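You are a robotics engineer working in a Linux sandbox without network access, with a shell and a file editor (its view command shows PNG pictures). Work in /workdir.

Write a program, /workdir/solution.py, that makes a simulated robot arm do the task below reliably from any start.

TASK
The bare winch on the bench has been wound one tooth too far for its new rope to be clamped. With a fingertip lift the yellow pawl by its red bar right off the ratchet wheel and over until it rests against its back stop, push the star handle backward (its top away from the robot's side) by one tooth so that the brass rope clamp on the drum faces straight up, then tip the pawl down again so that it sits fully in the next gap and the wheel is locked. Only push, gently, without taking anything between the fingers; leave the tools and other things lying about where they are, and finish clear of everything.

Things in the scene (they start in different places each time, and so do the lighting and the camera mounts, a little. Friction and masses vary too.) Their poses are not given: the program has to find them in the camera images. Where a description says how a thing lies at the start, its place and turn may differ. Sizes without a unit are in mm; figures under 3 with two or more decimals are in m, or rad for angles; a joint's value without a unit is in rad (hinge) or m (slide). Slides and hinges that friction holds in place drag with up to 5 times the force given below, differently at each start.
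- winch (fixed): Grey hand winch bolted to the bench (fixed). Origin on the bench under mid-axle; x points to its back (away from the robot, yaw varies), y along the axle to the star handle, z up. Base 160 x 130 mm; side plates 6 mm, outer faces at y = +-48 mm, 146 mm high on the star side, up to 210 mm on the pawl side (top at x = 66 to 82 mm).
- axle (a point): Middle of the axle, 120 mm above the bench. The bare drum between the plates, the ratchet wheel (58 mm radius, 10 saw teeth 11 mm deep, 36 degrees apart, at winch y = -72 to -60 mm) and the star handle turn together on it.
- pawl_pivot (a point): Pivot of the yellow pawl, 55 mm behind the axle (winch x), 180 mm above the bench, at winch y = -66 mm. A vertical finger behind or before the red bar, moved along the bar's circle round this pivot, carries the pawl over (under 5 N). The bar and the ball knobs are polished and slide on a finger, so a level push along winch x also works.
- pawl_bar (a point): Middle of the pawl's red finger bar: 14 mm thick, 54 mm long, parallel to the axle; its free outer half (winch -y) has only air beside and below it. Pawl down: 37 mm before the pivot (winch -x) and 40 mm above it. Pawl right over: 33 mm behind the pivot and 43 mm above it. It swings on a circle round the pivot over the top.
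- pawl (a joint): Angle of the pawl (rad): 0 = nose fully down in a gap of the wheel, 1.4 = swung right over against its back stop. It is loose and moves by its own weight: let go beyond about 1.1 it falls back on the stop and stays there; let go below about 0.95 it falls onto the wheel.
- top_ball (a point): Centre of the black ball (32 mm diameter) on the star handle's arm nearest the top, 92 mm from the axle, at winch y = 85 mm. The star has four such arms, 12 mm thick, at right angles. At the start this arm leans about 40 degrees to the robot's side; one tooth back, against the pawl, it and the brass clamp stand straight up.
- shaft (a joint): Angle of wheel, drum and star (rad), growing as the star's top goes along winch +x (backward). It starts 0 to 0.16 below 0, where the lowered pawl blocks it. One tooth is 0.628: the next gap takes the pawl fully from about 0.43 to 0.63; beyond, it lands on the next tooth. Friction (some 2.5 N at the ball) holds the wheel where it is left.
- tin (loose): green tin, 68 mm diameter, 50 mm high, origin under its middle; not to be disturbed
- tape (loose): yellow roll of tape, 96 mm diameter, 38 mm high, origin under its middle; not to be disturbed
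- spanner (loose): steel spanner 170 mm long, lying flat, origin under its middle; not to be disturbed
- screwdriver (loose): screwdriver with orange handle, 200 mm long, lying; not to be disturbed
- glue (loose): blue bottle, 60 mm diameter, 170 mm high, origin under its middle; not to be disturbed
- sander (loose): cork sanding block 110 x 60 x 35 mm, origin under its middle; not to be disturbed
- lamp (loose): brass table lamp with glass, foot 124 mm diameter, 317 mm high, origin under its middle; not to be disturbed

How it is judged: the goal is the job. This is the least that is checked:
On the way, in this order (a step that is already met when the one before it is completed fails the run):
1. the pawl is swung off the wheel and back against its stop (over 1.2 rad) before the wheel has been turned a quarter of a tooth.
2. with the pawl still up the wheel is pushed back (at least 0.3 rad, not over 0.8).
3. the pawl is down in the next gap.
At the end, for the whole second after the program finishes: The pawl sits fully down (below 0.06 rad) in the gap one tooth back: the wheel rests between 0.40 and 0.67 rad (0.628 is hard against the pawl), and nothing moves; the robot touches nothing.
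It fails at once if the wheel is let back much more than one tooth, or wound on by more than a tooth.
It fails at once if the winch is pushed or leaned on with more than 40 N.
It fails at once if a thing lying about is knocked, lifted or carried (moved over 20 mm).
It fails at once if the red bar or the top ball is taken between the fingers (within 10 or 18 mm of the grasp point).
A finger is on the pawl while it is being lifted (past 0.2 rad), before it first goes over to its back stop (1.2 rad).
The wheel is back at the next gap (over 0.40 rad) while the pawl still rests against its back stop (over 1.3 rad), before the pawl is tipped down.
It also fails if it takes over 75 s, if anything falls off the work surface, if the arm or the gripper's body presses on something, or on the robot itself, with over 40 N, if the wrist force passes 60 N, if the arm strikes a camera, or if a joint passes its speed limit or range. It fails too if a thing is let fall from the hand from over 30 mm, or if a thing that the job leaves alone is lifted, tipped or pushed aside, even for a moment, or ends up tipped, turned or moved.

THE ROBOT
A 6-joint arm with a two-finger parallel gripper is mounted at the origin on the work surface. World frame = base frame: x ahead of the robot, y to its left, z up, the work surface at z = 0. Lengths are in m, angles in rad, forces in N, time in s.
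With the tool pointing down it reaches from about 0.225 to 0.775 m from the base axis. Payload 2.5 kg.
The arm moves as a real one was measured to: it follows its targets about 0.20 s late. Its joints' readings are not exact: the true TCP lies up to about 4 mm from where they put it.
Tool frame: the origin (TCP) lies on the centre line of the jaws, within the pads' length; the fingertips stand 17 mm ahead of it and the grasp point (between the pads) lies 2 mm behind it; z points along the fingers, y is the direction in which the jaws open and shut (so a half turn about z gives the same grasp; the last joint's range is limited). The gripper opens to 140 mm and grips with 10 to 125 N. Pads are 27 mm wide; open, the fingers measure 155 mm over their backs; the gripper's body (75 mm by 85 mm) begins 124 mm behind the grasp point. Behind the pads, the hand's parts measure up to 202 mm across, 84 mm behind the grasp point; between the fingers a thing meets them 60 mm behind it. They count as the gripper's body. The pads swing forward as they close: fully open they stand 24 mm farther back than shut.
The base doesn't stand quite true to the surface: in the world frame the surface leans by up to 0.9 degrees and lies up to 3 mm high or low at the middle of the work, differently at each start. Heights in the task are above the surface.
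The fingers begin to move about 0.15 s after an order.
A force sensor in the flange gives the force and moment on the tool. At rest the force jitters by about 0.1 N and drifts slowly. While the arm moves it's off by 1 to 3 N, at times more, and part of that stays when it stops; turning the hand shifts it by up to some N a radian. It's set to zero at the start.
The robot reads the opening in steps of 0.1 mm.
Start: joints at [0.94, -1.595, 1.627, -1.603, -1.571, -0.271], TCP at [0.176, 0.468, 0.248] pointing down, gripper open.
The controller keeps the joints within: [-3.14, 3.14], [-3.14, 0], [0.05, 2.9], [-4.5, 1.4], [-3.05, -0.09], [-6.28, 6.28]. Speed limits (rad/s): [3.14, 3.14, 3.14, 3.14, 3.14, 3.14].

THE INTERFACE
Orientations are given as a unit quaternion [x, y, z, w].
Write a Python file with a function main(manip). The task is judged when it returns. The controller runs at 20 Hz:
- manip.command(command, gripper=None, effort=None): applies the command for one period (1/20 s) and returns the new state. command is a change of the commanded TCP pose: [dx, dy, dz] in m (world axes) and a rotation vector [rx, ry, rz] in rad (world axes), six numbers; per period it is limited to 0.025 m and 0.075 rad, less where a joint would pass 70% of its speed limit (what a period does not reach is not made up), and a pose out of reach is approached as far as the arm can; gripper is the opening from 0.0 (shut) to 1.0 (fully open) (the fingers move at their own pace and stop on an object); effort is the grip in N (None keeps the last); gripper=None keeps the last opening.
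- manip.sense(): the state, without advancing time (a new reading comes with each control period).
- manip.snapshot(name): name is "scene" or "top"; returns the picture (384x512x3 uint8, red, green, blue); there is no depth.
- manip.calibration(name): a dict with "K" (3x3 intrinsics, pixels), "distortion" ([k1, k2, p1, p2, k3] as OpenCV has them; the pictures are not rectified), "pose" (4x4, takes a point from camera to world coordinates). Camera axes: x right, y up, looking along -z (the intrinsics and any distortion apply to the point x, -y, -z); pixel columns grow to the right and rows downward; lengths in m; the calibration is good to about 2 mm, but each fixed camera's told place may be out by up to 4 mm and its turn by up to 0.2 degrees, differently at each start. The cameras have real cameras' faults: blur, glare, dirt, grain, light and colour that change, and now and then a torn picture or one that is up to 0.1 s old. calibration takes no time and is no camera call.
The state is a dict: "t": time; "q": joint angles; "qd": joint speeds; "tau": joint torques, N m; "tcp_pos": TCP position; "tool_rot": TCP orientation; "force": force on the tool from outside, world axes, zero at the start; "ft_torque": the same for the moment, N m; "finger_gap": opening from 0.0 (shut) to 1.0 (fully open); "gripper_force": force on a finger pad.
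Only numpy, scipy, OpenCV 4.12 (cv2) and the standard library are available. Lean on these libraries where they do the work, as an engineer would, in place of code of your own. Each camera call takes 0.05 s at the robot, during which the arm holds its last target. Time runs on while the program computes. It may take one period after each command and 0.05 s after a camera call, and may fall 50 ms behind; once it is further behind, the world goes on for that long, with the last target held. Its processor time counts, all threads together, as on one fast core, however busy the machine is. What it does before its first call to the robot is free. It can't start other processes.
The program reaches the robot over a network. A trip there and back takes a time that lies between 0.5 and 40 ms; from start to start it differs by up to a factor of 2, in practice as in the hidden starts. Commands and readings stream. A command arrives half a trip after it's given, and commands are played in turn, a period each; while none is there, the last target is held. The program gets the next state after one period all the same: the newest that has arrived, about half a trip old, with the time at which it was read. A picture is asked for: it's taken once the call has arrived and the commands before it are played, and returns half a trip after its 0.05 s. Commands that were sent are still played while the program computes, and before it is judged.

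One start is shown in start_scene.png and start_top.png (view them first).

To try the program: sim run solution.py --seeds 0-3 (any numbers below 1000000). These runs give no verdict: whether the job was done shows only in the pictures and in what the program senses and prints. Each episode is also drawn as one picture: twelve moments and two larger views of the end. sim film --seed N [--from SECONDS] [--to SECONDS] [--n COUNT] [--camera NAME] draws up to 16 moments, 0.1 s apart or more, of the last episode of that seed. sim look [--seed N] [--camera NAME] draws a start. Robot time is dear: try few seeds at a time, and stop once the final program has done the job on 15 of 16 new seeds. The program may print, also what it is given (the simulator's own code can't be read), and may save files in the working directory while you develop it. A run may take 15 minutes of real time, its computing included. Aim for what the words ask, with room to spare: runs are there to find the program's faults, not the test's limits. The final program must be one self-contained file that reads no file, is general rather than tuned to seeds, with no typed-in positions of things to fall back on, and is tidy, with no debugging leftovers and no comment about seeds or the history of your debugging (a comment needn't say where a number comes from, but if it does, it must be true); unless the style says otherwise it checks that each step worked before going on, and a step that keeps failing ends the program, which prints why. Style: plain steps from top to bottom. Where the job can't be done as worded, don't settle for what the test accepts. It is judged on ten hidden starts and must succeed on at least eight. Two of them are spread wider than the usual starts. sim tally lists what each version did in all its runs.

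View /workdir/start_scene.png

View /workdir/start_top.png

```bash
cd /workdir; ls -la; sim --help; sim run --help; sim look --help; sim film --help; nproc; python3 -c "import matplotlib"
```

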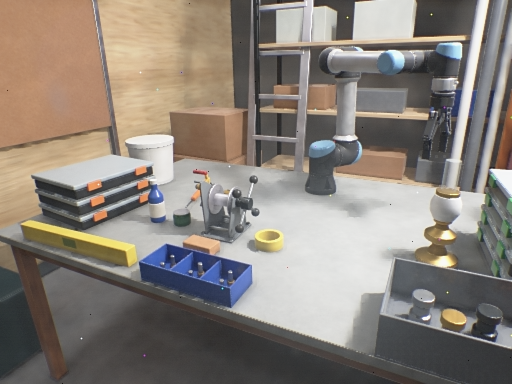

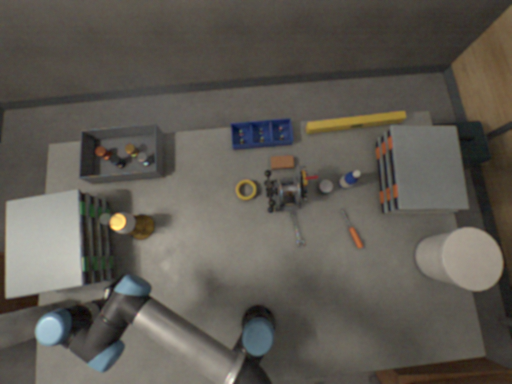

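```text
total 500
drwxr-xr-x  3 agent agent   4096 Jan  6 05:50 .
drwxr-xr-x 23 root  root    4096 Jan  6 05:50 ..
drwxr-xr-x  2 agent agent   4096 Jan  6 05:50 pics
-rw-r--r--  1 agent agent 263012 Jan  1  1970 start_scene.png
-rw-r--r--  1 agent agent 231055 Jan  1  1970 start_top.png
usage: sim [-h] {run,look,film,tally} ...

positional arguments:
  {run,look,film,tally}

options:
  -h, --help            show this help message and exit
usage: sim run [-h] [--seeds SEEDS] [--film] program

positional arguments:
  program

options:
  -h, --help     show this help message and exit
  --seeds SEEDS
  --film
usage: sim look [-h] [--seed SEED] [--camera CAMERA]

options:
  -h, --help       show this help message and exit
  --seed SEED
  --camera CAMERA
usage: sim film [-h] [--seed SEED] [--from START] [--to STOP] [--n N]
                [--camera CAMERA]

options:
  -h, --help       show this help message and exit
  --seed SEED
  --from START
  --to STOP
  --n N
  --camera CAMERA
4
Traceback (most recent call last):
  File "<string>", line 1, in <module>
    import matplotlib
ModuleNotFoundError: No module named 'matplotlib'
```

```bash
cd /workdir; mkdir -p d; cat > grab.py <<'E'
import numpy as np, cv2, pickle, time, os
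def main(m):
    out={}
    for n in ("scene","top"):
        out[n+"_cal"]=m.calibration(n)
        out[n]=[m.snapshot(n) for _ in range(6)]
    out["s"]=m.sense()
    k=len([f for f in os.listdir("d") if f.endswith(".pkl")])
    pickle.dump(out,open("d/g%d.pkl"%k,"wb"))
    print(k,out["scene_cal"],out["top_cal"],out["s"])
E
time sim run grab.py --seeds 0-1; ls pics d; sim look --seed 2; sim look --seed 2 --camera foo; sim tally
```

```text
seed 0: ran (2.18 s)
  peaks (forces smoothed over 0.04 s; joint_speed as a share of its limit): {'wrist_N': 0.03, 'joint_speed': 0.0}
  printed:
    0 {'K': array([[348.56 ,   0.   , 259.388],
           [  0.   , 348.128, 192.5  ],
           [  0.   ,   0.   ,   1.   ]]), 'distortion': array([-0.05472,  0.05893, -0.00073,  0.0007 , -0.01938]), 'pose': array([[-0.41759625, -0.34193678,  0.84183883,  1.55216949],
           [ 0.90851479, -0.17205406,  0.38078638,  0.42360143],
           [ 0.01463692,  0.92383799,  0.38250375,  0.60038699],
           [ 0.        ,  0.        ,  0.        ,  1.        ]])} {'K': array([[267.42857143,   0.        , 257.1       ],
           [  0.        , 267.42857143, 196.3       ],
           [  0.        ,   0.        ,   1.        ]]), 'distortion': array([-0.0298,  0.    ,  0.    ,  0.    ,  0.    ]), 'pose': array([[-0.02292046,  0.97463828, -0.22260926,  0.29682016],
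           [-0.99968272, -0.02467043, -0.00508317, -0.05637961],
           [-0.01044612,  0.22242212,  0.9748945 ,  1.26142948],
           [ 0.        ,  0.        ,  0.        ,  1.        ]])} {'t': 0.875, 'q': array([ 0.939696, -1.5945  ,  1.6272  , -1.6035  , -1.5708  , -0.271296]), 'qd': array([-0.00196109, -0.00177172, -0.00074339,  0.00013416,  0.00082685,
           -0.00176002]), 'tau': array([-3.04255265e-02, -2.27191796e+01, -2.37324870e+01, -2.63116138e+00,
            2.03295700e-02,  3.75242053e-03]), 'tcp_pos': array([0.17604228, 0.46799309, 0.24819886]), 'tool_rot': array([8.22219890e-01, 5.69169967e-01, 2.33741938e-06, 1.13255839e-06]), 'force': array([0.05663032, 0.1305849 , 0.03596475]), 'ft_torque': array([ 0.00954229, -0.00479085, -0.00764499]), 'gripper_force': 0.0, 'finger_gap': 1.0004285714285712}
seed 1: ran (2.33 s)
  peaks (forces smoothed over 0.04 s; joint_speed as a share of its limit): {'wrist_N': 0.02, 'joint_speed': 0.0}
  printed:
    1 {'K': array([[348.56 ,   0.   , 259.388],
           [  0.   , 348.128, 192.5  ],
           [  0.   ,   0.   ,   1.   ]]), 'distortion': array([-0.05472,  0.05893, -0.00073,  0.0007 , -0.01938]), 'pose': array([[-0.39361122, -0.31643895,  0.8630971 ,  1.56077473],
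           [ 0.91919978, -0.14764916,  0.36506368,  0.40705322],
           [ 0.01191519,  0.93705182,  0.34898697,  0.54456336],
           [ 0.        ,  0.        ,  0.        ,  1.        ]])} {'K': array([[267.42857143,   0.        , 257.1       ],
           [  0.        , 267.42857143, 196.3       ],
           [  0.        ,   0.        ,   1.        ]]), 'distortion': array([-0.0298,  0.    ,  0.    ,  0.    ,  0.    ]), 'pose': array([[-0.0389185 ,  0.97514246, -0.21813419,  0.29740304],
           [-0.99921611, -0.03956214,  0.00141781, -0.03497518],
           [-0.00724729,  0.21801837,  0.97591776,  1.28448853],
           [ 0.        ,  0.        ,  0.        ,  1.        ]])} {'t': 1.0167, 'q': array([ 0.939696, -1.5945  ,  1.6272  , -1.6035  , -1.5708  , -0.271296]), 'qd': array([-0.00131997, -0.00021095, -0.00047018,  0.00056936,  0.00068368,
           -0.00086399]), 'tau': array([-3.53462728e-01, -2.20912240e+01, -2.37118551e+01, -2.63163377e+00,
           -1.06496846e-02,  4.11056720e-02]), 'tcp_pos': array([0.17604228, 0.46799309, 0.24819886]), 'tool_rot': array([8.22219890e-01, 5.69169967e-01, 2.33741938e-06, 1.13255839e-06]), 'force': array([0.04260208, 0.0753507 , 0.0786105 ]), 'ft_torque': array([-0.01042088,  0.00018112,  0.00997312]), 'gripper_force': 0.0, 'finger_gap': 1.0004285714285712}
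2 run
d:
g0.pkl
g1.pkl

pics:
picture: /workdir/pics/look_1.png
version 1, grab.py: 2 runs, on seeds 0-1; peak wrist force 0 N, highest fall 0 mm, largest shift of a thing to be left alone 0 mm
The program as it stands hasn't run.

real	0m8.124s
user	0m0.029s
sys	0m0.004s
refused: cameras: scene, top
```

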